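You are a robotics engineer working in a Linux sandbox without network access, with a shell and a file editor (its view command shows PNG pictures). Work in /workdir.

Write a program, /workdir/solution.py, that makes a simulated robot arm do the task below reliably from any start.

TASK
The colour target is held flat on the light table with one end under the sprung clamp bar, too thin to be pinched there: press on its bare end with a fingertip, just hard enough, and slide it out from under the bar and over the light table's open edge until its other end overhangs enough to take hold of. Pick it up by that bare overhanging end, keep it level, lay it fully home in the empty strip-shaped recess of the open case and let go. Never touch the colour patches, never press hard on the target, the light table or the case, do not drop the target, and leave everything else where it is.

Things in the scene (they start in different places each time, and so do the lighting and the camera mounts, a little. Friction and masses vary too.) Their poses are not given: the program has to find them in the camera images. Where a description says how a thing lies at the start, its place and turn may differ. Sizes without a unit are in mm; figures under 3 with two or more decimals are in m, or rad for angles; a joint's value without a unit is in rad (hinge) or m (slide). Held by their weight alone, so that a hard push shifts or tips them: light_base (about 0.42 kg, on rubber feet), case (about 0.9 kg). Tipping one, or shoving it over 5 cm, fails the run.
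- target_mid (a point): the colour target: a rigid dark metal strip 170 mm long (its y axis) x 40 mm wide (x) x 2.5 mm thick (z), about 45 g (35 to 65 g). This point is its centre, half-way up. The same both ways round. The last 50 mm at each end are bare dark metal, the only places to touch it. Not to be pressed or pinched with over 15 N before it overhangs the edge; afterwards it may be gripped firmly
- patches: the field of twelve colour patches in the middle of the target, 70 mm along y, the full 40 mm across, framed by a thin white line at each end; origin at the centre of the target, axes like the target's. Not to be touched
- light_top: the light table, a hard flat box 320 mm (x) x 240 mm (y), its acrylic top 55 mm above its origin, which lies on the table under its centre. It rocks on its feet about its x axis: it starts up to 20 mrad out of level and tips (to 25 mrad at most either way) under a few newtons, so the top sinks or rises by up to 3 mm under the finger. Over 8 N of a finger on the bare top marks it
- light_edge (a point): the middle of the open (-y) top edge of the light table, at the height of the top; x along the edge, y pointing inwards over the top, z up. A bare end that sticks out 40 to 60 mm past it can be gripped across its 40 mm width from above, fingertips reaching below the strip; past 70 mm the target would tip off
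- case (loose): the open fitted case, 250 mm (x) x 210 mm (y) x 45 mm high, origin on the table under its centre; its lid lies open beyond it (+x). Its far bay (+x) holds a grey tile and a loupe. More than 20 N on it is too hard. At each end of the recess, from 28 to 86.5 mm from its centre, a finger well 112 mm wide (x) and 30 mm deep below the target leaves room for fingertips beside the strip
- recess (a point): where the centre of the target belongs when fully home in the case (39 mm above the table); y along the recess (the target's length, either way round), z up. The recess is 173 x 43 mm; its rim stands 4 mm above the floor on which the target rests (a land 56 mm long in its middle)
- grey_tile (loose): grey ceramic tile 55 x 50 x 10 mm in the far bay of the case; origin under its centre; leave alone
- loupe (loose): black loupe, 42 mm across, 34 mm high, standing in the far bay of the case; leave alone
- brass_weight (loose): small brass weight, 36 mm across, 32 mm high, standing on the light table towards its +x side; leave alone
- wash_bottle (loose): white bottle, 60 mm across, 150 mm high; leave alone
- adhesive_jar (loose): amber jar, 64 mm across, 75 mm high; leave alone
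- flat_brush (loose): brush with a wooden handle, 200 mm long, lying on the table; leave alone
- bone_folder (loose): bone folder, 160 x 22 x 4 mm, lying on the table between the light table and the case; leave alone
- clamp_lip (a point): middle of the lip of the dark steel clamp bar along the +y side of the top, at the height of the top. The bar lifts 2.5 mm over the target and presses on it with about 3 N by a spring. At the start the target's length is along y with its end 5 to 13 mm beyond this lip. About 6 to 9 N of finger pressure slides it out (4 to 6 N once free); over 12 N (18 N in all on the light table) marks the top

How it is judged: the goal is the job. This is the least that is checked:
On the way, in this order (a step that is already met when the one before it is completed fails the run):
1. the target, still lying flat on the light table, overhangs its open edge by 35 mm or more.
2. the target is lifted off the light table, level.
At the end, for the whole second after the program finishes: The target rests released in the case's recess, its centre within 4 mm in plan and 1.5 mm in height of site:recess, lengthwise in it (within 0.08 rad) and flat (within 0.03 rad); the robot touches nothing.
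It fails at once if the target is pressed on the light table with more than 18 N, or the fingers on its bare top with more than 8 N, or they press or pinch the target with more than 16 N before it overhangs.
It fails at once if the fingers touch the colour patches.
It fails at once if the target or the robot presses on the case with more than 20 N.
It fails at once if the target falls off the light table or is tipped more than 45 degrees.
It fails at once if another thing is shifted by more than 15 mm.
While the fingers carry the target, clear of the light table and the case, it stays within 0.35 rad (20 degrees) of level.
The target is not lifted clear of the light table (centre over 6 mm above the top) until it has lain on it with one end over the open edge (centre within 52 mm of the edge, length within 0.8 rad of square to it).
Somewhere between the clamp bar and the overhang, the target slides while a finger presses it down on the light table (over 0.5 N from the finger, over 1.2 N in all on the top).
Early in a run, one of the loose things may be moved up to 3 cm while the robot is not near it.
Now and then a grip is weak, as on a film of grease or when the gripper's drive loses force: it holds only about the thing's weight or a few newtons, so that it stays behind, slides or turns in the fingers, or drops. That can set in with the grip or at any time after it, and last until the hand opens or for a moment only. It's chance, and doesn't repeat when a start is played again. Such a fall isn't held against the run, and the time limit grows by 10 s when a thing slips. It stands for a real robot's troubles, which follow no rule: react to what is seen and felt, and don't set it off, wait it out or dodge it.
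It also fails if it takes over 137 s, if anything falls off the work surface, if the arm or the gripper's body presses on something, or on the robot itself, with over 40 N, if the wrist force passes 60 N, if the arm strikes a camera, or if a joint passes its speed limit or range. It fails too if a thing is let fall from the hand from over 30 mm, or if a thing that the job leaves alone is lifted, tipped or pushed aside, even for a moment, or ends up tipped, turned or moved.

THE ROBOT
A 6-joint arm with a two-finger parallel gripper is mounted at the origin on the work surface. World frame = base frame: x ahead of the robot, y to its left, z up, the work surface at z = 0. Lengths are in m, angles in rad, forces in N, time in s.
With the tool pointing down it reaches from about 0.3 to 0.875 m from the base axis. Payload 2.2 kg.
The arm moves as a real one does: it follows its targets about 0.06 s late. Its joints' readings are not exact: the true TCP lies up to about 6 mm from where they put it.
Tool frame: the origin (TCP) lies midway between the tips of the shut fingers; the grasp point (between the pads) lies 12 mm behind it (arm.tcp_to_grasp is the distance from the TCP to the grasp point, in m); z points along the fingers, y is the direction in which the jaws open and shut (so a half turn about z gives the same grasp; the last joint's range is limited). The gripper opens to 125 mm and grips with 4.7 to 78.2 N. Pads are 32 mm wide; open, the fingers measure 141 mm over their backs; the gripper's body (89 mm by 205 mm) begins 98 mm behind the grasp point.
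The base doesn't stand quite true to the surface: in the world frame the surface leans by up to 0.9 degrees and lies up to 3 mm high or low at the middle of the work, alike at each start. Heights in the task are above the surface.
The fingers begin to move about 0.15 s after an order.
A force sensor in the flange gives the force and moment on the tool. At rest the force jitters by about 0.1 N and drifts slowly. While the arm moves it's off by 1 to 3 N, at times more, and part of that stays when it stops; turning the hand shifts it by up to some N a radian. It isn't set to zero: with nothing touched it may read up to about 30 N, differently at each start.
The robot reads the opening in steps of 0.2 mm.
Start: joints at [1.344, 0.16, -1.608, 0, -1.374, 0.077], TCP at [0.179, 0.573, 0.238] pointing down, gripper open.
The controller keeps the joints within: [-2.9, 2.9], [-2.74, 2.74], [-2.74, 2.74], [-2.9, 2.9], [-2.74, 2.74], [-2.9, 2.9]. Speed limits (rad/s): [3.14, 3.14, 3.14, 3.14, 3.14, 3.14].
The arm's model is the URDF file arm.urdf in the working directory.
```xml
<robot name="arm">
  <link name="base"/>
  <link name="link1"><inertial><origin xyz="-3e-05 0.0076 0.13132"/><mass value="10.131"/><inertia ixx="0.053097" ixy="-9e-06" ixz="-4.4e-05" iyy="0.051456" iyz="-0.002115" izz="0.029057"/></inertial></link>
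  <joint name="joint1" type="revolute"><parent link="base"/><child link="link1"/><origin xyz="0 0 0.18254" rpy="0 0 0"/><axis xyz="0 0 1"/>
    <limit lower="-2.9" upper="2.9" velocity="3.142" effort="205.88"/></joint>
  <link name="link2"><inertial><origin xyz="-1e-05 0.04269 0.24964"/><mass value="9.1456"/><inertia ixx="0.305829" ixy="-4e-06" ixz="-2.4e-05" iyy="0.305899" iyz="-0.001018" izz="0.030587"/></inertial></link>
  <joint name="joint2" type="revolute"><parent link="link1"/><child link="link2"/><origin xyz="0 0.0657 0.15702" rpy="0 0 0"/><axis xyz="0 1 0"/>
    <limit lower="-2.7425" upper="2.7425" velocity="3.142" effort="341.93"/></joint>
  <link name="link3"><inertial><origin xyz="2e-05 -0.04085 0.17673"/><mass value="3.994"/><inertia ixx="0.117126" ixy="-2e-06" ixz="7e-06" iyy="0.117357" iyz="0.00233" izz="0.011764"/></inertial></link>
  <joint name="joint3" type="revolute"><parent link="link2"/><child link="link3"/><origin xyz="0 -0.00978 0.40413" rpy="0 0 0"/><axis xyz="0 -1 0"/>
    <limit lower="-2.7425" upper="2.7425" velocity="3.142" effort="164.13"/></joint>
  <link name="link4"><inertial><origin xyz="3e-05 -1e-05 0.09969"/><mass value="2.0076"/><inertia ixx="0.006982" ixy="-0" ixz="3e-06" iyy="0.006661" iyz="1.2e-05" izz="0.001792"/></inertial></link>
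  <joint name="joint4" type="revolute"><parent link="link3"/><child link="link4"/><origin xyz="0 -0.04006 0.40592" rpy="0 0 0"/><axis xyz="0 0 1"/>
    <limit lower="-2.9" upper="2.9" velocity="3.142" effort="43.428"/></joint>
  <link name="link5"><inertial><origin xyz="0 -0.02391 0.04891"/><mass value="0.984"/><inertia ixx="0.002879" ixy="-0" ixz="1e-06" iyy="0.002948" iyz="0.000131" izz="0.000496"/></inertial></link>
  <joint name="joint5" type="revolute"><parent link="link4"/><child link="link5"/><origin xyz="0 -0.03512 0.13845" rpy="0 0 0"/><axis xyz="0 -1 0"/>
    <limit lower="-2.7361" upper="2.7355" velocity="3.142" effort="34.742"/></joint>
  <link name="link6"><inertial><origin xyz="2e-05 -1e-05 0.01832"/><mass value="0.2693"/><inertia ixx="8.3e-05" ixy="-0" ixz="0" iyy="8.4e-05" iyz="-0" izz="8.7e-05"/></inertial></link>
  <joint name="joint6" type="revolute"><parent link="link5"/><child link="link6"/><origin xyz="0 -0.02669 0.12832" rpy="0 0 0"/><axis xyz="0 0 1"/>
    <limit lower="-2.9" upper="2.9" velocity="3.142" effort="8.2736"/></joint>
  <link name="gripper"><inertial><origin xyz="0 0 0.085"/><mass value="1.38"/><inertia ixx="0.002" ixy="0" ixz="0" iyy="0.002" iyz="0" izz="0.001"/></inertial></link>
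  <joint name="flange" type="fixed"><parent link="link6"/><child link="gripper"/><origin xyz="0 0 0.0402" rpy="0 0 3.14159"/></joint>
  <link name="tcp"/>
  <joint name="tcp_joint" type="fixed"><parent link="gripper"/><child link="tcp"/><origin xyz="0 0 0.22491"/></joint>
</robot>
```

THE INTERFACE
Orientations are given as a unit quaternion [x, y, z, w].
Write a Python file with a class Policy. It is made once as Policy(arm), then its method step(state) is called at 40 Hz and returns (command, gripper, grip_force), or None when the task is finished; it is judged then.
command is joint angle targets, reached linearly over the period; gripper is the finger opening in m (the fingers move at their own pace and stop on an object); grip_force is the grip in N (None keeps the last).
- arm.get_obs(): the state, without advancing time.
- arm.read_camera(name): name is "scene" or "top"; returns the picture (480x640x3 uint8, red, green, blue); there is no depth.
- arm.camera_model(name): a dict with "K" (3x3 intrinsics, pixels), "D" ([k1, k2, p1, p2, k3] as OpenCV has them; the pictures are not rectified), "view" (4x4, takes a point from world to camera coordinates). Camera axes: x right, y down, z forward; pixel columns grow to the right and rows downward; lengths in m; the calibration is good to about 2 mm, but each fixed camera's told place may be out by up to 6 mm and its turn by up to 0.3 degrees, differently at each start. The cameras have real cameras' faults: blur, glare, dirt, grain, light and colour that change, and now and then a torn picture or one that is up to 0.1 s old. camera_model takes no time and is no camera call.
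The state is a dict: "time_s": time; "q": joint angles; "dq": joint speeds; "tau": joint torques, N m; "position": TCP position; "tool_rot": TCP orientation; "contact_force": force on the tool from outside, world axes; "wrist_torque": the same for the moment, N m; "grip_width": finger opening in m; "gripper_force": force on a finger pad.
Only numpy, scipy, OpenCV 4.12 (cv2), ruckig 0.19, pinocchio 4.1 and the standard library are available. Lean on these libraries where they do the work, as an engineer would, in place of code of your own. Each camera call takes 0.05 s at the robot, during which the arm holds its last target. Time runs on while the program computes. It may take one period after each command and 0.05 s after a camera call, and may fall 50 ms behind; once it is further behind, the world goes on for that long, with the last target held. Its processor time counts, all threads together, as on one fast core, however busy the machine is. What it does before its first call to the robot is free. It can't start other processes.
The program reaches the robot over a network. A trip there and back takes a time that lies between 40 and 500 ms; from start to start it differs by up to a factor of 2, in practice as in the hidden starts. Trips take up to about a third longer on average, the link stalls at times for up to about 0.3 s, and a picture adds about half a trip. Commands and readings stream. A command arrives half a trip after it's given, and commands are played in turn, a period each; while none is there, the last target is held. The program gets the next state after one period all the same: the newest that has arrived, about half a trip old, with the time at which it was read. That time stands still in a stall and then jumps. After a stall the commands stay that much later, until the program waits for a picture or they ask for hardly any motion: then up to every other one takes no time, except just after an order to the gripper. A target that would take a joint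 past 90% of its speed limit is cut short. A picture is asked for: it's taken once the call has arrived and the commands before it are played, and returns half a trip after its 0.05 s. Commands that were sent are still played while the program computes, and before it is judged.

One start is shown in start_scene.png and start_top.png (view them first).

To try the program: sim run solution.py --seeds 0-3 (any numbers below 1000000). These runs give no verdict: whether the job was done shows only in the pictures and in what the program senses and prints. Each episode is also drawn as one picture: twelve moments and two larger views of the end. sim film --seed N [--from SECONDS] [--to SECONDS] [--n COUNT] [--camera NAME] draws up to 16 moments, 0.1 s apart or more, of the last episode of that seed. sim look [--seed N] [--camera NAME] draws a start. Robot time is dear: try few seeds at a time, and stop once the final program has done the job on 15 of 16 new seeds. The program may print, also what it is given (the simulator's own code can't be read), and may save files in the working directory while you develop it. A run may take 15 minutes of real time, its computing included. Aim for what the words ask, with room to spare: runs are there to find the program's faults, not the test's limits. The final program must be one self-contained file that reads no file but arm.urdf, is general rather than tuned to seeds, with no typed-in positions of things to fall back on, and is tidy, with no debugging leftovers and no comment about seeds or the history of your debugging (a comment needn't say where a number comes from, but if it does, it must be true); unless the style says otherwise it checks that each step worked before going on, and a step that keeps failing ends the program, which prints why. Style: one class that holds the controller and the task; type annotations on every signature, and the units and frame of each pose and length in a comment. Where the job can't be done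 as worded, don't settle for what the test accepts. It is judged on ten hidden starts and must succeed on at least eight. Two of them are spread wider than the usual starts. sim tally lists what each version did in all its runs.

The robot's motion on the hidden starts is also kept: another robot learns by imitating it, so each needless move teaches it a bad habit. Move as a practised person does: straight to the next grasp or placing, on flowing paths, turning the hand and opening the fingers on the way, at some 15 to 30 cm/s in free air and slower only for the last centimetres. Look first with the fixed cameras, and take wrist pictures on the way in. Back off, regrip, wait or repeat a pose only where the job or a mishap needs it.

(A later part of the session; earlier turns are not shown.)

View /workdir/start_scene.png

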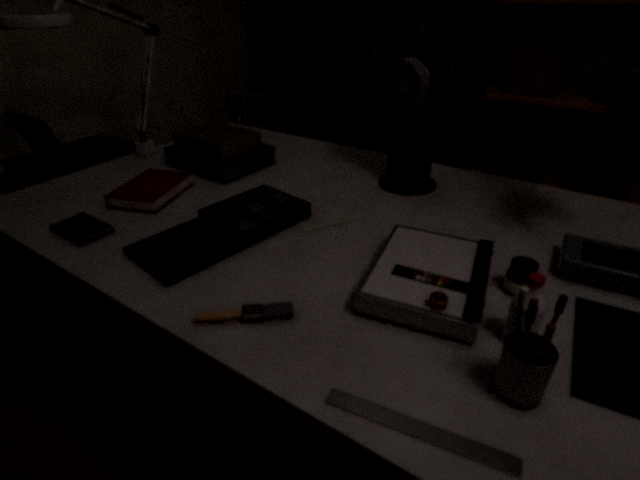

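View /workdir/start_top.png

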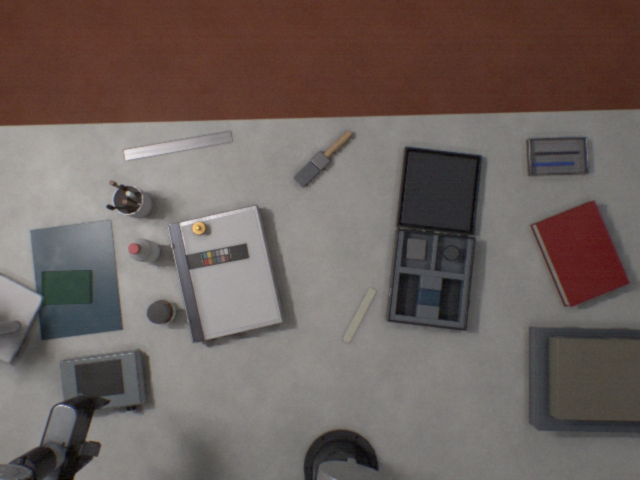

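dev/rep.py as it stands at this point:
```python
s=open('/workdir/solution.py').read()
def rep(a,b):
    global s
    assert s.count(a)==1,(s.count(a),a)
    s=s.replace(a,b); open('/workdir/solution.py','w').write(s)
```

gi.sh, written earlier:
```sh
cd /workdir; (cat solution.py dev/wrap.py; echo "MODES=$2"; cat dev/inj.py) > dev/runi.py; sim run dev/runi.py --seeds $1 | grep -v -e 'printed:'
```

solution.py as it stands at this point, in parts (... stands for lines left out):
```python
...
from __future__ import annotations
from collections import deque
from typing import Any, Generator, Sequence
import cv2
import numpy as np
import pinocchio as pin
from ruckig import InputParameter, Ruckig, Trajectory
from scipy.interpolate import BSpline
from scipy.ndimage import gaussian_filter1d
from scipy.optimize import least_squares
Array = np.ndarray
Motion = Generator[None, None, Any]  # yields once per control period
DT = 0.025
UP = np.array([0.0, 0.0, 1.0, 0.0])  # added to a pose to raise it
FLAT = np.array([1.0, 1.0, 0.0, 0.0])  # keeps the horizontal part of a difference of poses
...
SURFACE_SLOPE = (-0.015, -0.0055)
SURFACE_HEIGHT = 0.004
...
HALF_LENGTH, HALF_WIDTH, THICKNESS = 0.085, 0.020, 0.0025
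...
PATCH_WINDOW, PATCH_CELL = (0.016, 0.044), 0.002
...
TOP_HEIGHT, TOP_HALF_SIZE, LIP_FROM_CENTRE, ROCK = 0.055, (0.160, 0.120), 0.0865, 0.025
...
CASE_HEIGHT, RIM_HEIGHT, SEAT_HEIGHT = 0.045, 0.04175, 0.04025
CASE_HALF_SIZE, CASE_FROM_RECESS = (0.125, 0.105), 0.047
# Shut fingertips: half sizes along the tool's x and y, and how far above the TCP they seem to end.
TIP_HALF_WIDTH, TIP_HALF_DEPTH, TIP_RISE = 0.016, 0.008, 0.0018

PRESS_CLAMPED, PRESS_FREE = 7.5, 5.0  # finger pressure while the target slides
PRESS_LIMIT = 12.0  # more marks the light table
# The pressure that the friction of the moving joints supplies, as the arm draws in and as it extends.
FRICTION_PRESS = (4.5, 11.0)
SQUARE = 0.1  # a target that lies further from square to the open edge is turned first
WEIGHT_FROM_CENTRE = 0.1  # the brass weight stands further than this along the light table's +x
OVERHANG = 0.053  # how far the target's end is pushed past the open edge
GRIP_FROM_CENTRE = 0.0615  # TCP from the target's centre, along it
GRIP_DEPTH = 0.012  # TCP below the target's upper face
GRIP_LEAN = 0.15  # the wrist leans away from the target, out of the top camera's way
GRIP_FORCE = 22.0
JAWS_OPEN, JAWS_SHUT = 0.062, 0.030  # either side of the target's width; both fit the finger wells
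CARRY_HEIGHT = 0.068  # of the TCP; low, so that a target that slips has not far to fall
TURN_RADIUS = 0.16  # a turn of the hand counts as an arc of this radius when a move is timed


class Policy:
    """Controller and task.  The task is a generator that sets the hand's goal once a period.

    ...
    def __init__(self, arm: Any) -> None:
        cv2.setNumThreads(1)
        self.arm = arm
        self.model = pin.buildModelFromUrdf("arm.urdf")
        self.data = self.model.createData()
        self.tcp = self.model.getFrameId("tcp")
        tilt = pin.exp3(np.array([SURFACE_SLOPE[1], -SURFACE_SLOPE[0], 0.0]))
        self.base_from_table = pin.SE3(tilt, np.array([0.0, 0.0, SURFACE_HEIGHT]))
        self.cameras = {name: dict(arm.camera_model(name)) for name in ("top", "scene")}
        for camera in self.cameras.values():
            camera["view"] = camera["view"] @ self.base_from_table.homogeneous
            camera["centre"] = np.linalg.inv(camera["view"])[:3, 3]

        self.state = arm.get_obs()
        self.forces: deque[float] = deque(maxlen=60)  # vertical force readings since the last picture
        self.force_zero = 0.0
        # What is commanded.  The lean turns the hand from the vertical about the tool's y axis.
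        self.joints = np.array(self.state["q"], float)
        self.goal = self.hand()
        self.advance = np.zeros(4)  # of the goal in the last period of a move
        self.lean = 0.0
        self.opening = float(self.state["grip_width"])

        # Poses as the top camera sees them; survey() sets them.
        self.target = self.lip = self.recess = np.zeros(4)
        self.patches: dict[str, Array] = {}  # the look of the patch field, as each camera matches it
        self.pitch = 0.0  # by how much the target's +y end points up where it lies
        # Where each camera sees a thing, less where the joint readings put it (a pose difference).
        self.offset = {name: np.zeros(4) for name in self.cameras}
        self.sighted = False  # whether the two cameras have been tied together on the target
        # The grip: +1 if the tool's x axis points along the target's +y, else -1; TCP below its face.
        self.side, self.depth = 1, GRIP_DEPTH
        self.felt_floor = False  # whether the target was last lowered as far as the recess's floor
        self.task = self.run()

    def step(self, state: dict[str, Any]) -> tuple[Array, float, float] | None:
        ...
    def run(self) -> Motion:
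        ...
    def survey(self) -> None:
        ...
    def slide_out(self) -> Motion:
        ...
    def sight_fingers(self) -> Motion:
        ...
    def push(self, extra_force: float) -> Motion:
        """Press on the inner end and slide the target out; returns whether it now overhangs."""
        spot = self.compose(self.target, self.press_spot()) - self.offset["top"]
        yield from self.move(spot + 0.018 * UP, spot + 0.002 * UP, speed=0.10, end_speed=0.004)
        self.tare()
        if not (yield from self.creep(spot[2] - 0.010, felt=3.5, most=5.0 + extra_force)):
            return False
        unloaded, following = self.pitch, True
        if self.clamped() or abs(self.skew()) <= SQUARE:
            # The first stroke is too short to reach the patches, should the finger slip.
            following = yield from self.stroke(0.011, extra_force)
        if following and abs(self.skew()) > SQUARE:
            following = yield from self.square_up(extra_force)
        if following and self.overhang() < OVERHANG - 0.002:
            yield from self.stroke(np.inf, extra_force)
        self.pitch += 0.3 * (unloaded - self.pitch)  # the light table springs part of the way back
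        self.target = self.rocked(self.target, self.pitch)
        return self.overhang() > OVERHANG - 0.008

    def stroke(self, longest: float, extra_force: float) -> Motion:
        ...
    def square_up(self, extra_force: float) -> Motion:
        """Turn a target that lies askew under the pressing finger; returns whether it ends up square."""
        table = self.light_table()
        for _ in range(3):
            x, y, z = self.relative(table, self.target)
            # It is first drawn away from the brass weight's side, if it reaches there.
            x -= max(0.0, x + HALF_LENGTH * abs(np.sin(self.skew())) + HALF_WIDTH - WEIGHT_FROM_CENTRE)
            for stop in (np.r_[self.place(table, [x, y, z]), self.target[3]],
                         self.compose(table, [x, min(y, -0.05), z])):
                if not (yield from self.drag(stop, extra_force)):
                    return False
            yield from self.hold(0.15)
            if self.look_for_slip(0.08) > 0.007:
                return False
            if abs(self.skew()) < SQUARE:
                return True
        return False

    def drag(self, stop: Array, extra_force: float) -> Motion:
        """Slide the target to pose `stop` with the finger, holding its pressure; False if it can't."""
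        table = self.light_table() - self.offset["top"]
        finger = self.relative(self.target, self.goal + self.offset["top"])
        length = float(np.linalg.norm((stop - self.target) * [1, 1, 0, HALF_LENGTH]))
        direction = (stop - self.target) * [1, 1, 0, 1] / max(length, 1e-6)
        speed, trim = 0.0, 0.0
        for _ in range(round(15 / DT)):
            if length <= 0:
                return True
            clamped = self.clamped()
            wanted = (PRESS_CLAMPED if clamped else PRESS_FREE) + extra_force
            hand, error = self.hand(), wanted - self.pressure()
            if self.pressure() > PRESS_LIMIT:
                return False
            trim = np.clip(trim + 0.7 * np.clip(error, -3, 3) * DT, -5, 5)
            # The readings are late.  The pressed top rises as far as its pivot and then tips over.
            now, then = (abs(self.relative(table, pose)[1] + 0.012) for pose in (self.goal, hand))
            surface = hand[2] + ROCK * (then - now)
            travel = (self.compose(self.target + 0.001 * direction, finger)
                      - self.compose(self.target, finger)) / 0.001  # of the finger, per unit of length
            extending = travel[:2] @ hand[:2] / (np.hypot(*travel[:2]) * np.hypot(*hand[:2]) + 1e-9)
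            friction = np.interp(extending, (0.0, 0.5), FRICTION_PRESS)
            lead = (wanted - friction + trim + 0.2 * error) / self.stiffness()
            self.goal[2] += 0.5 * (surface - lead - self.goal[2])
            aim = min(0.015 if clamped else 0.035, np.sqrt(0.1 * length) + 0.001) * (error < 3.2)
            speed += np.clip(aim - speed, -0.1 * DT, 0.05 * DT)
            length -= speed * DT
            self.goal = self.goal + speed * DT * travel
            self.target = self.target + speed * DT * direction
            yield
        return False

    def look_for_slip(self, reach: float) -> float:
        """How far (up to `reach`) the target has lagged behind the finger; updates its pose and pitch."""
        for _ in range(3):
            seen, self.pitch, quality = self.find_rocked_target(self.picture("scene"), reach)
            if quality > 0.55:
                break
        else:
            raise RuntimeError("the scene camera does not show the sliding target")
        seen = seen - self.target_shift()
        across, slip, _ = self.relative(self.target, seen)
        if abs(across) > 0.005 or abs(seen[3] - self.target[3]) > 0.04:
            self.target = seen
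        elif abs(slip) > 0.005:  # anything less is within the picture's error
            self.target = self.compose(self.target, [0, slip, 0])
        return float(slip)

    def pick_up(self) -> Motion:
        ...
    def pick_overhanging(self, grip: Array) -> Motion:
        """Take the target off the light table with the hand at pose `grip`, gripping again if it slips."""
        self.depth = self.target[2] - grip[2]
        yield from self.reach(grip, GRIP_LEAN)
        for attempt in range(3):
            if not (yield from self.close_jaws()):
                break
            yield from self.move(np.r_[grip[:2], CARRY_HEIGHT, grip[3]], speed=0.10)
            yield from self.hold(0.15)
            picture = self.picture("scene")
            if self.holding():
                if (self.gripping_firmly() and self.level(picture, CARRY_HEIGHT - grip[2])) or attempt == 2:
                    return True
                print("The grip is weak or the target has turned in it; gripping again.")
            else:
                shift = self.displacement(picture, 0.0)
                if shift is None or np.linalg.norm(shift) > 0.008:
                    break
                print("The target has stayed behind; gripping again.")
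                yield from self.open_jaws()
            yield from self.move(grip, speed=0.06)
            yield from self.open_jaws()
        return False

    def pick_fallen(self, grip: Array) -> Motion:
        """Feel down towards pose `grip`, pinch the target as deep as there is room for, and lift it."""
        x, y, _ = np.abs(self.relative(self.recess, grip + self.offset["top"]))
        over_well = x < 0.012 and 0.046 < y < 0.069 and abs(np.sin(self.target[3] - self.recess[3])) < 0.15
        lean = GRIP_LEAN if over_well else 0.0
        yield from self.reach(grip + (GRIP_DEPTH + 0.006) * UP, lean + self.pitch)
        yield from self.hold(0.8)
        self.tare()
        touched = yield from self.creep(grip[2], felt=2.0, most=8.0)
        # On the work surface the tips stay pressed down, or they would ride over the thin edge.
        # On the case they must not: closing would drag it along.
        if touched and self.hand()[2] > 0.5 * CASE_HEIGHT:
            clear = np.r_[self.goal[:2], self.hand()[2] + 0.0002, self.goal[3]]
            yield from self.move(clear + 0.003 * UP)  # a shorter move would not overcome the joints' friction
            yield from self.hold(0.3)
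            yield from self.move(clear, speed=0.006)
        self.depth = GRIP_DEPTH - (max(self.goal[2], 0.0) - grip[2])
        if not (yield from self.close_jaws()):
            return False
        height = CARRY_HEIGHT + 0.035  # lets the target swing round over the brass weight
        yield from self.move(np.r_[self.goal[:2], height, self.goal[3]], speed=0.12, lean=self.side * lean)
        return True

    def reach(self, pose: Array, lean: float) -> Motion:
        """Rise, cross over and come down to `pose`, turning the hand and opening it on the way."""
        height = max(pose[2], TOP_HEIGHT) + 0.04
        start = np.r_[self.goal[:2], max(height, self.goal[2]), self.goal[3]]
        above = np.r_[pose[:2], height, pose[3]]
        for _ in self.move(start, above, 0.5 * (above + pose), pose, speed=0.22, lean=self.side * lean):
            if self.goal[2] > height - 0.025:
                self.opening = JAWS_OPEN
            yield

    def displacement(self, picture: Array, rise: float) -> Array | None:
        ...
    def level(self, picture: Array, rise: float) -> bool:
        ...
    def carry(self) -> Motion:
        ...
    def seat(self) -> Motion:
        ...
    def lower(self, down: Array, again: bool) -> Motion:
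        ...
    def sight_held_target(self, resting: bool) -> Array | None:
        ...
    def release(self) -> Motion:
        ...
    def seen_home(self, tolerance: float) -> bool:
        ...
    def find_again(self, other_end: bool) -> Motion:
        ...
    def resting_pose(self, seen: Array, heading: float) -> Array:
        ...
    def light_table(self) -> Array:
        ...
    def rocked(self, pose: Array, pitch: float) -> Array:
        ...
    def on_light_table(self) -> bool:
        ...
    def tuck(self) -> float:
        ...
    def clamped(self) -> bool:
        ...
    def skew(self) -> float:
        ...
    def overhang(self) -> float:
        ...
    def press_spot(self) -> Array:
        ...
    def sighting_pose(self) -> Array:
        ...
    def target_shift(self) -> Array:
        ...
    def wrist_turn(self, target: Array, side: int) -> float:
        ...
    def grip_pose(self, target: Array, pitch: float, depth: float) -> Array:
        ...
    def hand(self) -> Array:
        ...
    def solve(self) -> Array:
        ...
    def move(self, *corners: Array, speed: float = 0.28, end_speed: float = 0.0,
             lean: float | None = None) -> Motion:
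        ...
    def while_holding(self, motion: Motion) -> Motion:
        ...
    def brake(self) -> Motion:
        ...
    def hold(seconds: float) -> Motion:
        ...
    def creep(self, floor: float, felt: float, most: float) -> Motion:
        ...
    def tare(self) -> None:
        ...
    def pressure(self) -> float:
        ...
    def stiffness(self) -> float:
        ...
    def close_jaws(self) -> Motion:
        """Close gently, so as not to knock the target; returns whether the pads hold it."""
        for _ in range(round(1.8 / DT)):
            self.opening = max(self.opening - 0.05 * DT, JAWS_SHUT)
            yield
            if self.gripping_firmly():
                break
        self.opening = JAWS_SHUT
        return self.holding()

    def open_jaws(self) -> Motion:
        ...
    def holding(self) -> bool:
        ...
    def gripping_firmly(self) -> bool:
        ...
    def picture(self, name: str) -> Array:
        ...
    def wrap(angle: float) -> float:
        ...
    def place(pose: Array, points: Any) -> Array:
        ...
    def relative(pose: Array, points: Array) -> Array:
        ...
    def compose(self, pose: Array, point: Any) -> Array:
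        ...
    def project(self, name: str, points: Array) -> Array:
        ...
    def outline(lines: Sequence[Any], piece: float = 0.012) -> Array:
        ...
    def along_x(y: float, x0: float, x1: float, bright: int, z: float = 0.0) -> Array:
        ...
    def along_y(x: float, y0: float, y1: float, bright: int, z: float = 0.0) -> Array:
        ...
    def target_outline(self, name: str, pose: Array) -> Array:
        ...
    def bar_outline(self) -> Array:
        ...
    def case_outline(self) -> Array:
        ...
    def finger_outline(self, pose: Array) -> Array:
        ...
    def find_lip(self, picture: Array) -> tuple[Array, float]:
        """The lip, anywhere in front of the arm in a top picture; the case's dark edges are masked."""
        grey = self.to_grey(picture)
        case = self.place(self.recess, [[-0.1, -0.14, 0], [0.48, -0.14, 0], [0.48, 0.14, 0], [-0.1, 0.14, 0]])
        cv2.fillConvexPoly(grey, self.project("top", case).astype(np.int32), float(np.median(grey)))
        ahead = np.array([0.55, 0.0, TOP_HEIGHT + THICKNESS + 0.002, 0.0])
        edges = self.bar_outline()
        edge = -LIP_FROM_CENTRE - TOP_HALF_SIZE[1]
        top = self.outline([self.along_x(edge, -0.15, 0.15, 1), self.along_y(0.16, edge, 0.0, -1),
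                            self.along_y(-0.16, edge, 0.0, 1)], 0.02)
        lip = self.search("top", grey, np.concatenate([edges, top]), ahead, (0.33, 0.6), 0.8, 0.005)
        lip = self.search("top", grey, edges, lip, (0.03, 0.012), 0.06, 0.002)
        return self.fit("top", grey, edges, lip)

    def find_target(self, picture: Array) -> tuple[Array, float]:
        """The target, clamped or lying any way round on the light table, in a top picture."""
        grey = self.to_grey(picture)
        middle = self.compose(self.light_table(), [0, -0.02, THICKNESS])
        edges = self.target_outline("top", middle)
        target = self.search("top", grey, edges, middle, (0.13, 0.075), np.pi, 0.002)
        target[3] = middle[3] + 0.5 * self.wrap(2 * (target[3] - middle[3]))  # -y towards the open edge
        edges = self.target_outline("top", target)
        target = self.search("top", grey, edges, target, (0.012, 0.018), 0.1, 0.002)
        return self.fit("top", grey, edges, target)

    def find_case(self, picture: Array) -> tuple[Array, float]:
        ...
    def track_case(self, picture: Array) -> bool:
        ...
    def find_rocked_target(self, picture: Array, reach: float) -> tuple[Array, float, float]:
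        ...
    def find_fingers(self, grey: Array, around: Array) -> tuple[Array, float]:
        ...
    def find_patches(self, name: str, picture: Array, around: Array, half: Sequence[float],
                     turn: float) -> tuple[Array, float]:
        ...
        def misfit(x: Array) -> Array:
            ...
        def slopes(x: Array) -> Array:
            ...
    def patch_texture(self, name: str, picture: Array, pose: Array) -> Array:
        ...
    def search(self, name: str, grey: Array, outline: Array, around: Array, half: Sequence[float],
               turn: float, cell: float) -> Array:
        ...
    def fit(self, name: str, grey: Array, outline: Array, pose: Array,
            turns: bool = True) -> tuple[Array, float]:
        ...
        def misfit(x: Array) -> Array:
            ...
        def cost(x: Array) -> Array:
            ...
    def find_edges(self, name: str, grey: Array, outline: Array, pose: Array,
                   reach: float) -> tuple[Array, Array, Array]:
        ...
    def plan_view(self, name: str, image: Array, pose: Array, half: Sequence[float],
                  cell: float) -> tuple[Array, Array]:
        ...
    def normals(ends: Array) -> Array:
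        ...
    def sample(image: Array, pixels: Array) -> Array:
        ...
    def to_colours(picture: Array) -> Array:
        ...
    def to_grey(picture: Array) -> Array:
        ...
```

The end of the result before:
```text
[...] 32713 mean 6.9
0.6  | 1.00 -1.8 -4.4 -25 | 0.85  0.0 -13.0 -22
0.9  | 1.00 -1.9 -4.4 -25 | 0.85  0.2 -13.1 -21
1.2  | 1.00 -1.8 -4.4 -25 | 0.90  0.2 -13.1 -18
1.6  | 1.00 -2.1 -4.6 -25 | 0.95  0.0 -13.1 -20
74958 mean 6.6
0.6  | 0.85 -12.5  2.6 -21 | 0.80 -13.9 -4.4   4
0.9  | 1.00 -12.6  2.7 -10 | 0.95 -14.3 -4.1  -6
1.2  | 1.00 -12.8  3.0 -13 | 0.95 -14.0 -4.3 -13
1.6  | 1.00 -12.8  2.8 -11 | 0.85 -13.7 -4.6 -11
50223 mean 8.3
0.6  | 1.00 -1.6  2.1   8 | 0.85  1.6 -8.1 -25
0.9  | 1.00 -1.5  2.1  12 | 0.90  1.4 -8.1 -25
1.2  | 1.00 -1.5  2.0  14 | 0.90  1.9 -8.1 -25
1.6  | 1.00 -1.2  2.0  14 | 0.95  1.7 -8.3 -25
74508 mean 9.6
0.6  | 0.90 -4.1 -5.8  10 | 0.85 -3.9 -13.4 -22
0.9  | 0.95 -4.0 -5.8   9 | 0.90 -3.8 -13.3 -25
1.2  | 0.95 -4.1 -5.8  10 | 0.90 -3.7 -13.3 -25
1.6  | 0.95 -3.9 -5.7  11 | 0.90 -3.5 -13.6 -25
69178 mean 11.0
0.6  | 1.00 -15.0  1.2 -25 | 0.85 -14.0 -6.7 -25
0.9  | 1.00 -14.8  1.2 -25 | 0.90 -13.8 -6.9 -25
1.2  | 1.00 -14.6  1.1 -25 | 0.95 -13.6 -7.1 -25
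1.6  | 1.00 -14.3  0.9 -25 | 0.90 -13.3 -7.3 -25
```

```bash
cd /workdir && cat > dev/e1.py <<'E'
import sys;sys.path[:0]=['dev']
from rep import rep
# dark pictures
rep('''        for _ in range(3):
            seen, self.pitch, quality = self.find_rocked_target(self.picture("scene"), reach)
            if quality > 0.55:
                break
''','''        pictures = []
        for enough in (0.55, 0.55, 0.5, 0.5, 0.45, 0.4):
            pictures.append(self.picture("scene"))  # their mean has less grain
            seen, self.pitch, quality = self.find_rocked_target(np.mean(pictures, axis=0), reach)
            if quality > enough:
                break
''')
rep('''        grey = self.to_grey(picture)
        expected = self.rocked(''','''        grey = self.to_grey(picture)
        if grey.mean() < 12:  # a dim picture is grainy
            grey = cv2.GaussianBlur(grey, (0, 0), 0.9)
        expected = self.rocked(''')
# friction
rep('''# The pressure that the friction of the moving joints supplies, as the arm draws in and as it extends.
FRICTION_PRESS = (4.5, 11.0)
''','''# The pressure that the friction of the moving joints supplies as the arm draws in and as it extends,
# and the travel of the hand over which it changes from the one to the other.
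FRICTION_PRESS, FRICTION_TRAVEL = (4.5, 10.0), 0.004
''')
s=open('solution.py').read()
a=s.index('            travel = (self.compose(');b=s.index('            lead = (wanted')
rep(s[a:b],'''            friction = np.interp(self.extension, (0.0, FRICTION_TRAVEL), FRICTION_PRESS)
''')
rep('''            aim = min(0.015 if clamped else 0.035, np.sqrt(0.1 * length) + 0.001) * (error < 3.2)
''','''            pressing = error < 3.2
            aim = min(0.015 if clamped else 0.035, np.sqrt(0.1 * length) + 0.001) * pressing
''')
rep('''            self.goal = self.goal + speed * DT * travel
            self.target = self.target + speed * DT * direction
''','''            moved = self.target + speed * DT * direction
            travel = self.compose(moved, finger) - self.compose(self.target, finger)
            self.goal, self.target = self.goal + travel, moved
            outwards = travel[:2] @ hand[:2] / np.hypot(*hand[:2]) - 0.1 * speed * DT
            self.extension = np.clip(self.extension + outwards if pressing else 0.93 * self.extension,
                                     0.0, FRICTION_TRAVEL)
''')
rep('''        self.lean = 0.0
''','''        self.lean = 0.0
        self.extension = 0.0  # how far the arm has lately extended with the finger pressing
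''')
rep('''        unloaded, following = self.pitch, True
''','''        unloaded, following, self.extension = self.pitch, True, 0.0
''')
# askew on the recess
rep('''        x, y, _ = np.abs(self.relative(self.recess, grip + self.offset["top"]))
        over_well = x < 0.012 and 0.046 < y < 0.069 and abs(np.sin(self.target[3] - self.recess[3])) < 0.15
        lean = GRIP_LEAN if over_well else 0.0
        yield from self.reach(grip + (GRIP_DEPTH + 0.006) * UP, lean + self.pitch)
''','''        x, y, _ = self.relative(self.recess, grip + self.offset["top"])
        turn = 0.5 * self.wrap(2 * (self.recess[3] - self.target[3]))
        lean, opening = 0.0, JAWS_OPEN
        if abs(x) < 0.018 and 0.046 < abs(y) < 0.069 and abs(turn) < 0.3:
            # The fingers go squarely into the finger well, and straighten the target as they close.
            well = self.compose(self.recess, [0, np.clip(y, -0.065, 0.065), 0]) - self.offset["top"]
            grip = np.r_[well[:2], grip[2], grip[3] + turn]
            lean, opening = GRIP_LEAN, JAWS_WIDE
        yield from self.reach(grip + (GRIP_DEPTH + 0.006) * UP, lean + self.pitch, opening)
''')
rep("yield from self.reach(grip, GRIP_LEAN)","yield from self.reach(grip, GRIP_LEAN, JAWS_OPEN)")
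rep('''    def reach(self, pose: Array, lean: float) -> Motion:''','''    def reach(self, pose: Array, lean: float, opening: float) -> Motion:''')
rep('''                self.opening = JAWS_OPEN
            yield
''','''                self.opening = opening
            yield
''')
rep('''JAWS_OPEN, JAWS_SHUT = 0.062, 0.030  # either side of the target's width; both fit the finger wells
''','''JAWS_WIDE, JAWS_OPEN, JAWS_SHUT = 0.084, 0.062, 0.030  # openings; all fit the finger wells
''')
rep("for _ in range(round(1.8 / DT)):\n            self.opening = max","for _ in range(round(2.2 / DT)):\n            self.opening = max")
E
python dev/e1.py; awk 'length>110{print FILENAME": "FNR}' solution.py
cat >> dev/inj.py <<'E'
    def seat(s):
        m=s.mode()
        if m[0]=='askew' and not s.done:
            s.done=True
            seen=s.sight_held_target(False);hand=s.hand()
            want=s.compose(s.recess,[m[1],m[2],0]);want[3]+=m[3]
            held,aim=(s.compose(p,[0,-GRIP_FROM_CENTRE,0]) for p in (seen,want))
            s.offset['top']=(held-hand)*FLAT
            down=np.r_[hand[:2]+(aim-held)[:2],0.043,s.goal[3]+want[3]-seen[3]]
            yield from s.move(np.r_[down[:2],s.goal[2],down[3]],down,speed=.05)
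            yield from s.hold(.4)
            return False
        return (yield from super().seat())
E
bash dev/gi.sh 9004,9005,8310 "{56737:('askew',-.0028,-.0024,.18,None),41890:('none',None),76416:('askew',.004,.003,-.1,None)}" | cut -c1-170
```

```text
seed 9004: ran (61.7 s, 1.85 s of it while the program computed)
  peaks (forces smoothed over 0.04 s; joint_speed as a share of its limit): {'wrist_N': 8.14, 'joint_speed': 0.52}
    id 56737
    0.4 target [ 509.3  136.3   57.5 1183.9] recess [ 483.5 -314.2   41.8 -194.4] tuck -60.5
    4.4 offs [-1.5  2.7] [9.4 5.3] pitch 3 q 0.95 1.00
    7.5 creep True z 58.1 above floor 10.6
    8.4 drag True F min/med/max [3.6 4.  4.8]
    12.3 drag True F min/med/max [4.  6.1 7.5]
    13.1 slip [-1.9 -1.4 -0.3 -3.7] q 0.95 over 15.0
    14.8 drag True F min/med/max [5.8 6.9 7.7]
    15.6 slip [0.5 1.9 0.4 5.8] q 1.00 over 53.0
    20.6 lag [0.4 2.1] [ 0.3  2.1 19.6] m 0.57 w 39.5 depth 12.3
    23.5 held [-0.1 -1.1  4.4] m 0.96 off [-0.4 -0.5  2.9] excess 26.8 F -0.5
    The target is not where it should be; looking for it.
    27.6 found [ 480.7 -316.1   44.3   -9. ] pitch 0.00
    29.9 home? False [ -2.3  -3.  183. ] m 0.93
    40.6 creep False z 32.4 above floor 0.2
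    45.0 held [-3.3  1.7 59. ] m 0.94 off [-3.2  1.7 59.8] excess 26.6 F 0.3
    48.0 creep True z 29.8 above floor 8.5
    48.7 held [-1.4 -1.9 25.2] m 0.96 off [  1.7  -1.7 -32.9] excess 0.5 F 4.2
    52.7 creep True z 29.3 above floor 8.1
    53.4 held [-0.5 -2.  12.8] m 0.96 off [  1.3  -0.1 -13. ] excess 0.5 F 7.0
    57.3 creep True z 29.3 above floor 8.0
    57.8 held [-0.6 -1.9 14.7] m 0.95 off [-0.   0.1  2.3] excess 0.5 F 7.0
    60.1 home? True [  1.1   0.5 -20. ] m 0.97
    The target is in the recess.
seed 9005: ran (33.23 s, 0.72 s of it while the program computed)
  peaks (forces smoothed over 0.04 s; joint_speed as a share of its limit): {'wrist_N': 8.51, 'joint_speed': 0.5}
    id 41890
    0.3 target [595.9 146.7  57.5  40.9] recess [ 505.5 -272.    41.8  -99.7] tuck 10.6
    7.1 offs [0.4 2.1] [3.2 7.4] pitch 21 q 0.65 0.84
    11.3 creep True z 55.5 above floor 8.0
    12.3 drag True F min/med/max [3.6 6.4 8.5]
    13.0 slip [-1.9  5.3  1.9 -4.2] q 0.60 over -41.6
    16.6 drag True F min/med/max [4.9 5.9 7.7]
    17.2 slip [ -1.4  -4.6 -59.4  23.6] q 0.75 over 57.2
    22.1 lag None [-16.8   6.1 334.9] m 0.18 w 39.7 depth 13.4
    24.8 held [ 2.  -0.4 17.5] m 0.91 off [ 2.2 -0.3 15. ] excess 28.0 F -0.5
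    29.0 creep True z 24.7 above floor 4.8
    29.5 held [-0.8  0.2 18.4] m 0.93 off [0.1 0.1 0.6] excess -3.1 F 4.8
    31.7 home? True [ 0.5  0.2 -7.2] m 0.92
    The target is in the recess.
seed 8310: ran (52.66 s, 2.02 s of it while the program computed)
  peaks (forces smoothed over 0.04 s; joint_speed as a share of its limit): {'wrist_N': 7.58, 'joint_speed': 0.5}
    id 76416
    0.3 target [607.2 123.2  57.5 596.8] recess [ 489.  -376.2   41.8  -81.4] tuck -28.4
    4.4 offs [ 3.4 -0.3] [-8.5  3. ] pitch 10 q 0.90 1.00
    7.9 creep True z 56.3 above floor 8.8
    8.8 drag True F min/med/max [3.7 6.3 7.1]
    11.5 drag True F min/med/max [5.2 5.7 7.4]
    12.2 slip [ 1.3 -2.8 20.1 25. ] q 0.80 over 15.0
    14.0 drag True F min/med/max [5.7 6.5 8.1]
    14.6 slip [ 2.4 -3.6  1.4 20. ] q 0.90 over 53.0
    19.4 lag None [-12.   -2.3 311.8] m 0.53 w 39.5 depth 13.0
    22.4 held [ 3.8 -0.4 -6.5] m 0.96 off [ 3.9  0.  -6.2] excess 27.5 F -0.5
    The target is not where it should be; looking for it.
    25.9 found [ 488.4 -372.4   44.3  -92.4] pitch 0.00
    28.1 home? False [ -0.8   2.5 -11.7] m 0.95
    36.5 creep False z 32.4 above floor 0.2
    40.8 held [-0.4  0.1 -1.4] m 0.96 off [-0.3 -0.1 -1.8] excess 26.6 F -0.5
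    42.7 creep True z 31.8 above floor 10.6
    43.1 held [ 0.2 -0.7 -5. ] m 0.96 off [ 0.3 -1.  -3.3] excess 3.1 F 6.6
    45.8 creep True z 31.7 above floor 10.5
    46.2 held [ 0.3 -0.8 -0.5] m 0.95 off [ 0.5 -0.5  4.8] excess 3.1 F 7.3
    48.7 creep True z 31.6 above floor 10.4
    49.1 held [ 0.3 -0.7 -3. ] m 0.95 off [ 0.4  0.1 -2.9] excess 3.1 F 7.1
    51.1 home? True [ 0.4 -0.   0.6] m 0.96
    The target is in the recess.
seed 8310 drawn, picture: /workdir/pics/film_120_8310.png
seed 9004 drawn, picture: /workdir/pics/film_120_9004.png
seed 9005 drawn, picture: /workdir/pics/film_120_9005.png
3 run
```

```bash
cd /workdir && sed -n 32,68p solution.py; sed -n '/    def drag(/,/    def pick_up/p;/    def pick_fallen/,/    def displacement/p;/    def find_lip/,/    def find_case/p' solution.py; grep -n -i -e seed -e debug -e TODO solution.py; python - <<'E'
import ast,re
s=open('solution.py').read();t=ast.parse(s)
for n in ast.walk(t):
    if isinstance(n,ast.FunctionDef):
        if n.returns is None or any(a.annotation is None and a.arg!='self' for a in n.args.args): print('unannotated',n.name)
        if len(re.findall(r'\b'+n.name+r'\b',s))<2: print('unused',n.name)
for c in set(re.findall(r'\b[A-Z][A-Z_]{2,}\b',s)):
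    if len(re.findall(r'\b'+c+r'\b',s))<2: print('once',c)
E
```

```bash
cd /workdir && sim run solution.py --seeds 9100-9115 2>&1 | grep -v printed: | cut -c1-150 | sed 's/(forces smoothed.*limit)//'; sim tally | tail -1
```

```text
DT = 0.025
UP = np.array([0.0, 0.0, 1.0, 0.0])  # added to a pose to raise it
FLAT = np.array([1.0, 1.0, 0.0, 0.0])  # keeps the horizontal part of a difference of poses

# The work surface in the base frame, measured by touch: slopes along x and y, height at the base.
SURFACE_SLOPE = (-0.015, -0.0055)
SURFACE_HEIGHT = 0.004

# Target: half sizes and thickness.
HALF_LENGTH, HALF_WIDTH, THICKNESS = 0.085, 0.020, 0.0025
# The part of the target that is matched by its patches (half sizes), and the grid it is sampled on.
PATCH_WINDOW, PATCH_CELL = (0.016, 0.044), 0.002
# Light table: height of the top, half sizes, distance of the lip from the centre, greatest tilt.
TOP_HEIGHT, TOP_HALF_SIZE, LIP_FROM_CENTRE, ROCK = 0.055, (0.160, 0.120), 0.0865, 0.025
# Case: heights of its shell, of the recess's rim and of the upper face of a seated target.
CASE_HEIGHT, RIM_HEIGHT, SEAT_HEIGHT = 0.045, 0.04175, 0.04025
CASE_HALF_SIZE, CASE_FROM_RECESS = (0.125, 0.105), 0.047
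# Shut fingertips: half sizes along the tool's x and y, and how far above the TCP they seem to end.
TIP_HALF_WIDTH, TIP_HALF_DEPTH, TIP_RISE = 0.016, 0.008, 0.0018

PRESS_CLAMPED, PRESS_FREE = 7.5, 5.0  # finger pressure while the target slides
PRESS_LIMIT = 12.0  # more marks the light table
# The pressure that the friction of the moving joints supplies as the arm draws in and as it extends,
# and the travel of the hand over which it changes from the one to the other.
FRICTION_PRESS, FRICTION_TRAVEL = (4.5, 10.0), 0.004
SQUARE = 0.1  # a target that lies further from square to the open edge is turned first
WEIGHT_FROM_CENTRE = 0.1  # the brass weight stands further than this along the light table's +x
OVERHANG = 0.053  # how far the target's end is pushed past the open edge
GRIP_FROM_CENTRE = 0.0615  # TCP from the target's centre, along it
GRIP_DEPTH = 0.012  # TCP below the target's upper face
GRIP_LEAN = 0.15  # the wrist leans away from the target, out of the top camera's way
GRIP_FORCE = 22.0
JAWS_WIDE, JAWS_OPEN, JAWS_SHUT = 0.084, 0.062, 0.030  # openings; all fit the finger wells
CARRY_HEIGHT = 0.068  # of the TCP; low, so that a target that slips has not far to fall
TURN_RADIUS = 0.16  # a turn of the hand counts as an arc of this radius when a move is timed


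    def drag(self, stop: Array, extra_force: float) -> Motion:
        """Slide the target to pose `stop` with the finger, holding its pressure; False if it can't."""
        table = self.light_table() - self.offset["top"]
        finger = self.relative(self.target, self.goal + self.offset["top"])
        length = float(np.linalg.norm((stop - self.target) * [1, 1, 0, HALF_LENGTH]))
        direction = (stop - self.target) * [1, 1, 0, 1] / max(length, 1e-6)
        speed, trim = 0.0, 0.0
        for _ in range(round(15 / DT)):
            if length <= 0:
                return True
            clamped = self.clamped()
            wanted = (PRESS_CLAMPED if clamped else PRESS_FREE) + extra_force
            hand, error = self.hand(), wanted - self.pressure()
            if self.pressure() > PRESS_LIMIT:
                return False
            trim = np.clip(trim + 0.7 * np.clip(error, -3, 3) * DT, -5, 5)
            # The readings are late.  The pressed top rises as far as its pivot and then tips over.
            now, then = (abs(self.relative(table, pose)[1] + 0.012) for pose in (self.goal, hand))
            surface = hand[2] + ROCK * (then - now)
            friction = np.interp(self.extension, (0.0, FRICTION_TRAVEL), FRICTION_PRESS)
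            lead = (wanted - friction + trim + 0.2 * error) / self.stiffness()
            self.goal[2] += 0.5 * (surface - lead - self.goal[2])
            pressing = error < 3.2
            aim = min(0.015 if clamped else 0.035, np.sqrt(0.1 * length) + 0.001) * pressing
            speed += np.clip(aim - speed, -0.1 * DT, 0.05 * DT)
            length -= speed * DT
            moved = self.target + speed * DT * direction
            travel = self.compose(moved, finger) - self.compose(self.target, finger)
            self.goal, self.target = self.goal + travel, moved
            outwards = travel[:2] @ hand[:2] / np.hypot(*hand[:2]) - 0.1 * speed * DT
            self.extension = np.clip(self.extension + outwards if pressing else 0.93 * self.extension,
                                     0.0, FRICTION_TRAVEL)
            yield
        return False

    def look_for_slip(self, reach: float) -> float:
        """How far (up to `reach`) the target has lagged behind the finger; updates its pose and pitch."""
        pictures = []
        for enough in (0.55, 0.55, 0.5, 0.5, 0.45, 0.4):
            pictures.append(self.picture("scene"))  # their mean has less grain
            seen, self.pitch, quality = self.find_rocked_target(np.mean(pictures, axis=0), reach)
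            if quality > enough:
                break
        else:
            raise RuntimeError("the scene camera does not show the sliding target")
        seen = seen - self.target_shift()
        across, slip, _ = self.relative(self.target, seen)
        if abs(across) > 0.005 or abs(seen[3] - self.target[3]) > 0.04:
            self.target = seen
        elif abs(slip) > 0.005:  # anything less is within the picture's error
            self.target = self.compose(self.target, [0, slip, 0])
        return float(slip)

    def pick_up(self) -> Motion:
    def pick_fallen(self, grip: Array) -> Motion:
        """Feel down towards pose `grip`, pinch the target as deep as there is room for, and lift it."""
        x, y, _ = self.relative(self.recess, grip + self.offset["top"])
        turn = 0.5 * self.wrap(2 * (self.recess[3] - self.target[3]))
        lean, opening = 0.0, JAWS_OPEN
        if abs(x) < 0.018 and 0.046 < abs(y) < 0.069 and abs(turn) < 0.3:
            # The fingers go squarely into the finger well, and straighten the target as they close.
            well = self.compose(self.recess, [0, np.clip(y, -0.065, 0.065), 0]) - self.offset["top"]
            grip = np.r_[well[:2], grip[2], grip[3] + turn]
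            lean, opening = GRIP_LEAN, JAWS_WIDE
        yield from self.reach(grip + (GRIP_DEPTH + 0.006) * UP, lean + self.pitch, opening)
        yield from self.hold(0.8)
        self.tare()
        touched = yield from self.creep(grip[2], felt=2.0, most=8.0)
        # On the work surface the tips stay pressed down, or they would ride over the thin edge.
        # On the case they must not: closing would drag it along.
        if touched and self.hand()[2] > 0.5 * CASE_HEIGHT:
            clear = np.r_[self.goal[:2], self.hand()[2] + 0.0002, self.goal[3]]
            yield from self.move(clear + 0.003 * UP)  # a shorter move would not overcome the joints' friction
            yield from self.hold(0.3)
            yield from self.move(clear, speed=0.006)
        self.depth = GRIP_DEPTH - (max(self.goal[2], 0.0) - grip[2])
        if not (yield from self.close_jaws()):
            return False
        height = CARRY_HEIGHT + 0.035  # lets the target swing round over the brass weight
        yield from self.move(np.r_[self.goal[:2], height, self.goal[3]], speed=0.12, lean=self.side * lean)
        return True

    def reach(self, pose: Array, lean: float, opening: float) -> Motion:
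        """Rise, cross over and come down to `pose`, turning the hand and opening it on the way."""
        height = max(pose[2], TOP_HEIGHT) + 0.04
        start = np.r_[self.goal[:2], max(height, self.goal[2]), self.goal[3]]
        above = np.r_[pose[:2], height, pose[3]]
        for _ in self.move(start, above, 0.5 * (above + pose), pose, speed=0.22, lean=self.side * lean):
            if self.goal[2] > height - 0.025:
                self.opening = opening
            yield

    def displacement(self, picture: Array, rise: float) -> Array | None:
    def find_lip(self, picture: Array) -> tuple[Array, float]:
        """The lip, anywhere in front of the arm in a top picture; the case's dark edges are masked."""
        grey = self.to_grey(picture)
        case = self.place(self.recess, [[-0.1, -0.14, 0], [0.48, -0.14, 0], [0.48, 0.14, 0], [-0.1, 0.14, 0]])
        cv2.fillConvexPoly(grey, self.project("top", case).astype(np.int32), float(np.median(grey)))
        ahead = np.array([0.55, 0.0, TOP_HEIGHT + THICKNESS + 0.002, 0.0])
        edges = self.bar_outline()
        edge = -LIP_FROM_CENTRE - TOP_HALF_SIZE[1]
        top = self.outline([self.along_x(edge, -0.15, 0.15, 1), self.along_y(0.16, edge, 0.0, -1),
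                            self.along_y(-0.16, edge, 0.0, 1)], 0.02)
        lip = self.search("top", grey, np.concatenate([edges, top]), ahead, (0.33, 0.6), 0.8, 0.005)
        lip = self.search("top", grey, edges, lip, (0.03, 0.012), 0.06, 0.002)
        return self.fit("top", grey, edges, lip)

    def find_target(self, picture: Array) -> tuple[Array, float]:
        """The target, clamped or lying any way round on the light table, in a top picture."""
        grey = self.to_grey(picture)
        middle = self.compose(self.light_table(), [0, -0.02, THICKNESS])
        edges = self.target_outline("top", middle)
        target = self.search("top", grey, edges, middle, (0.13, 0.075), np.pi, 0.002)
        target[3] = middle[3] + 0.5 * self.wrap(2 * (target[3] - middle[3]))  # -y towards the open edge
        edges = self.target_outline("top", target)
        target = self.search("top", grey, edges, target, (0.012, 0.018), 0.1, 0.002)
        return self.fit("top", grey, edges, target)

    def find_case(self, picture: Array) -> tuple[Array, float]:
unused __init__
once BORDER_REPLICATE
once TM_CCORR
once INTER_CUBIC
```

```text
seed 9100: ran (33.54 s, 0.47 s of it while the program computed)
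  peaks : {'wrist_N': 8.32, 'joint_speed': 0.5}
    The target is in the recess.
seed 9101: ran (33.72 s, 0.57 s of it while the program computed)
  peaks : {'wrist_N': 8.45, 'joint_speed': 0.54}
    The target is in the recess.
seed 9102: ran (33.31 s, 0.47 s of it while the program computed)
  peaks : {'wrist_N': 8.97, 'joint_speed': 0.52}
    The target is in the recess.
seed 9103: ran (33.47 s, 0.52 s of it while the program computed)
  peaks : {'wrist_N': 9.1, 'joint_speed': 0.49}
    The target is in the recess.
seed 9104: ran (31.8 s, 0.5 s of it while the program computed)
  peaks : {'wrist_N': 8.62, 'joint_speed': 0.5}
    The target is in the recess.
seed 9105: ran (32.89 s, 0.5 s of it while the program computed)
  peaks : {'wrist_N': 9.06, 'joint_speed': 0.52}
    The target is in the recess.
seed 9106: ran (31.76 s, 0.51 s of it while the program computed)
  peaks : {'wrist_N': 8.03, 'joint_speed': 0.52}
    The target is in the recess.
seed 9107: ran (28.72 s, 0.51 s of it while the program computed)
  peaks : {'wrist_N': 9.04, 'joint_speed': 0.5}
    The target is in the recess.
seed 9108: ran (27.58 s, 0.53 s of it while the program computed)
  peaks : {'wrist_N': 6.49, 'joint_speed': 0.5}
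    The target is in the recess.
seed 9109: ran (29.82 s, 0.47 s of it while the program computed)
  peaks : {'wrist_N': 7.98, 'joint_speed': 0.52}
    The target is in the recess.
seed 9110: ran (32.54 s, 0.51 s of it while the program computed)
  peaks : {'wrist_N': 9.52, 'joint_speed': 0.5}
    The target is in the recess.
seed 9111: ran (29.1 s, 0.52 s of it while the program computed)
  peaks : {'wrist_N': 8.84, 'joint_speed': 0.54}
    The target is in the recess.
seed 9112: ran (32.09 s, 0.52 s of it while the program computed)
  peaks : {'wrist_N': 8.57, 'joint_speed': 0.51}
    The target is in the recess.
seed 9113: ran (35.02 s, 0.55 s of it while the program computed)
  peaks : {'wrist_N': 9.33, 'joint_speed': 0.51}
    The target has stayed behind; gripping again.
    The target is in the recess.
seed 9114: ran (32.76 s, 0.47 s of it while the program computed)
  peaks : {'wrist_N': 8.76, 'joint_speed': 0.5}
    The target is in the recess.
seed 9115: ran (33.3 s, 0.38 s of it while the program computed)
  peaks : {'wrist_N': 8.29, 'joint_speed': 0.5}
    The target is in the recess.
seed 9100 drawn, picture: /workdir/pics/film_136_9100.png
seed 9101 drawn, picture: /workdir/pics/film_136_9101.png
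seed 9102 drawn, picture: /workdir/pics/film_136_9102.png
seed 9103 drawn, picture: /workdir/pics/film_136_9103.png
seed 9104 drawn, picture: /workdir/pics/film_136_9104.png
seed 9105 drawn, picture: /workdir/pics/film_136_9105.png
seed 9106 drawn, picture: /workdir/pics/film_136_9106.png
seed 9107 drawn, picture: /workdir/pics/film_136_9107.png
seed 9108 drawn, picture: /workdir/pics/film_136_9108.png
seed 9109 drawn, picture: /workdir/pics/film_136_9109.png
seed 9110 drawn, picture: /workdir/pics/film_136_9110.png
seed 9111 drawn, picture: /workdir/pics/film_136_9111.png
seed 9112 drawn, picture: /workdir/pics/film_136_9112.png
seed 9113 drawn, picture: /workdir/pics/film_136_9113.png
seed 9114 drawn, picture: /workdir/pics/film_136_9114.png
seed 9115 drawn, picture: /workdir/pics/film_136_9115.png
16 run
version 25, solution.py as it stands: 16 runs, on seeds 9100-9115; peak wrist force 10 N, highest fall 0 mm, largest shift of a thing to be left alone 4 mm
```

```bash
cd /workdir && python -c "
import cv2,numpy as np
T=[]
for s in range(9100,9116):
    a=cv2.imread('pics/film_136_%d.png'%s)[675:][130:360,310:560]
    a=cv2.resize(a,None,fx=1.6,fy=1.6,interpolation=cv2.INTER_CUBIC);cv2.putText(a,str(s),(4,18),0,.6,(0,255,255),2);T.append(a)
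cv2.imwrite('dev/v.png',np.vstack([np.hstack(T[i:i+4]) for i in range(0,16,4)]))"; sim tally | tail -4
```

View /workdir/dev/v.png

```text
version 22, solution.py: 16 runs, on seeds 8310,8500,8578,9000-9012; peak wrist force 12 N, highest fall 0 mm, largest shift of a thing to be left alone 4 mm
version 23, dev/run.py: 3 runs, on seeds 8310,9004-9005; peak wrist force 11 N, highest fall 1 mm, largest shift of a thing to be left alone 4 mm
version 24, dev/runi.py: 3 runs, on seeds 8310,9004-9005; peak wrist force 8 N, highest fall 6 mm, largest shift of a thing to be left alone 4 mm
version 25, solution.py as it stands: 16 runs, on seeds 9100-9115; peak wrist force 10 N, highest fall 0 mm, largest shift of a thing to be left alone 4 mm
```

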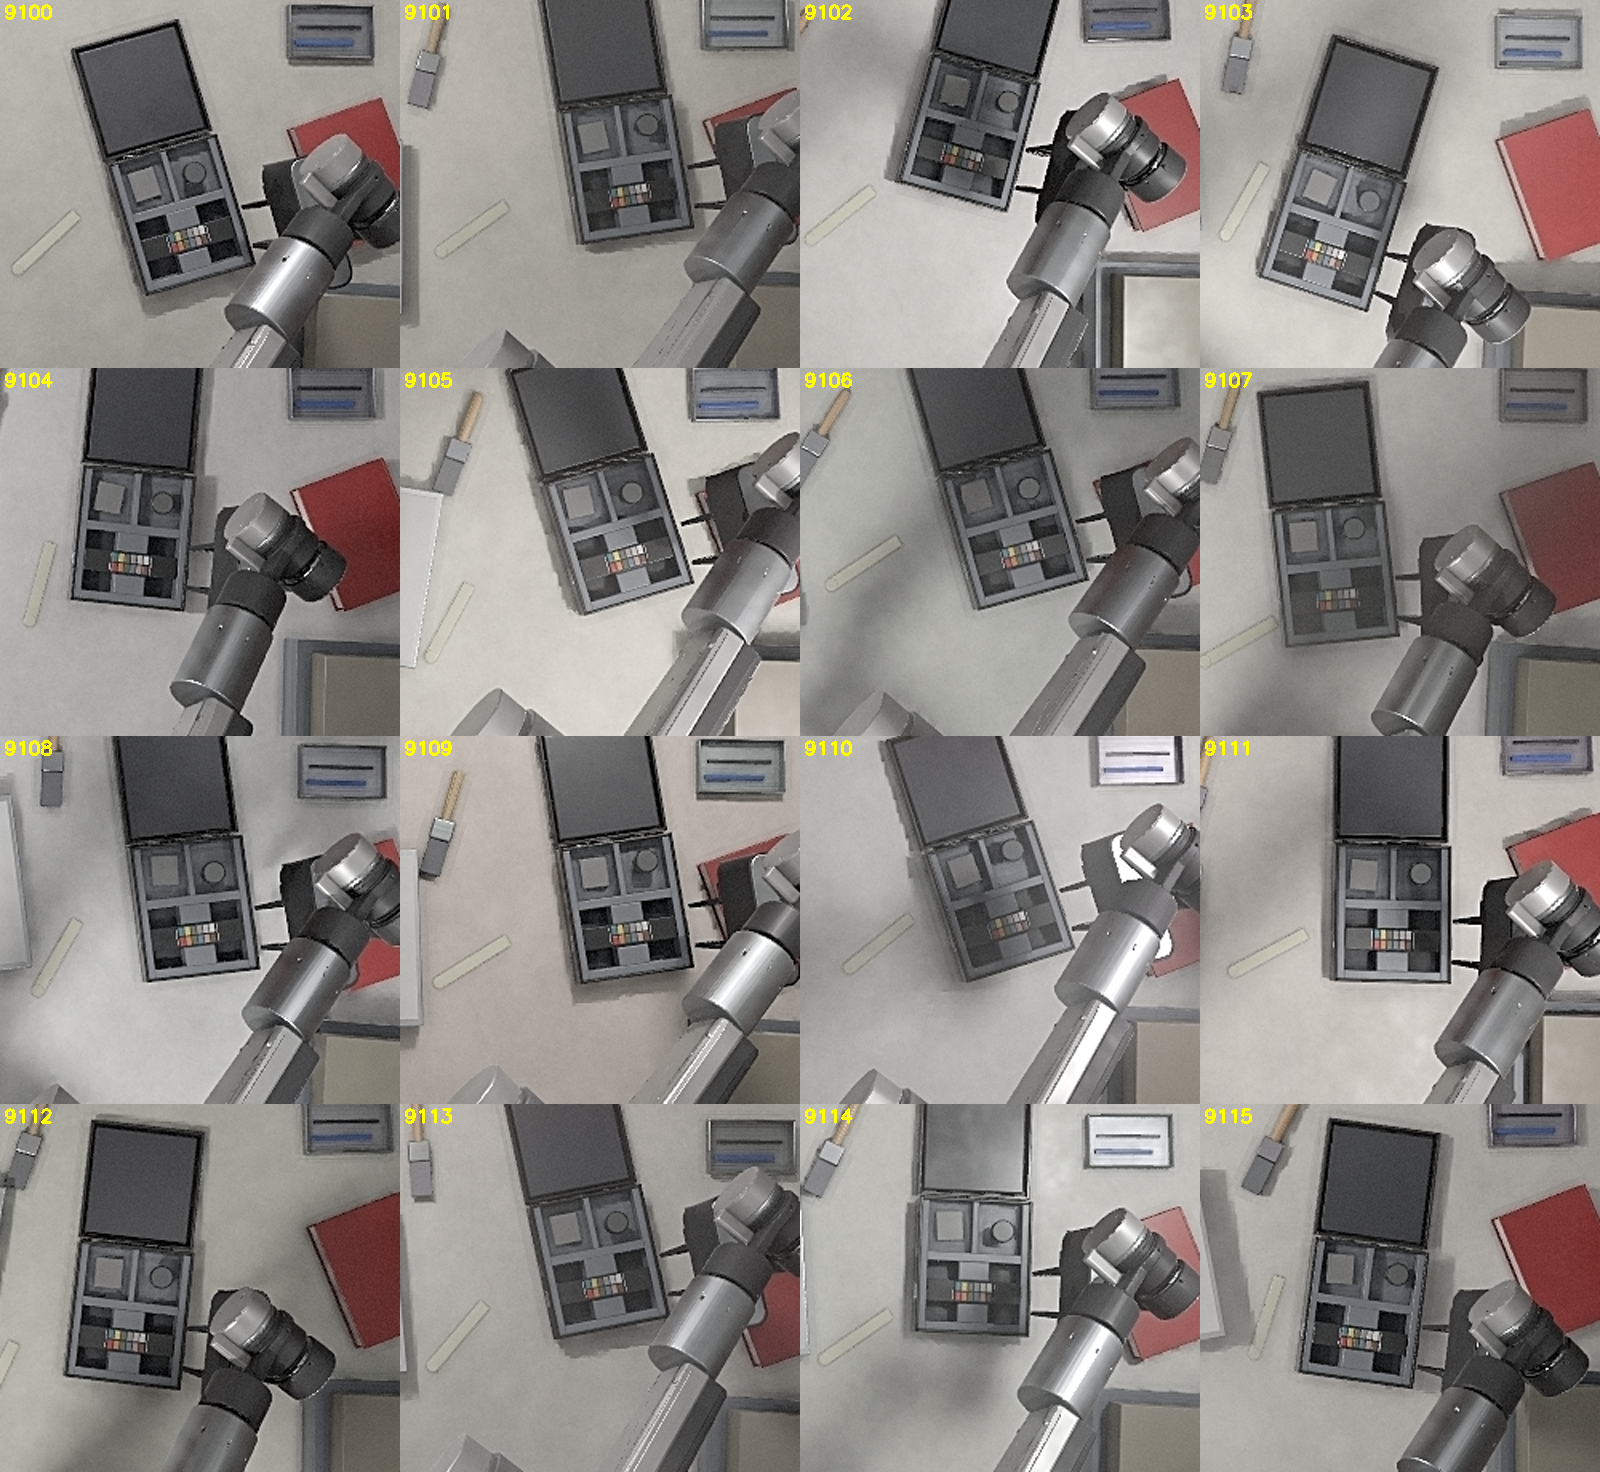

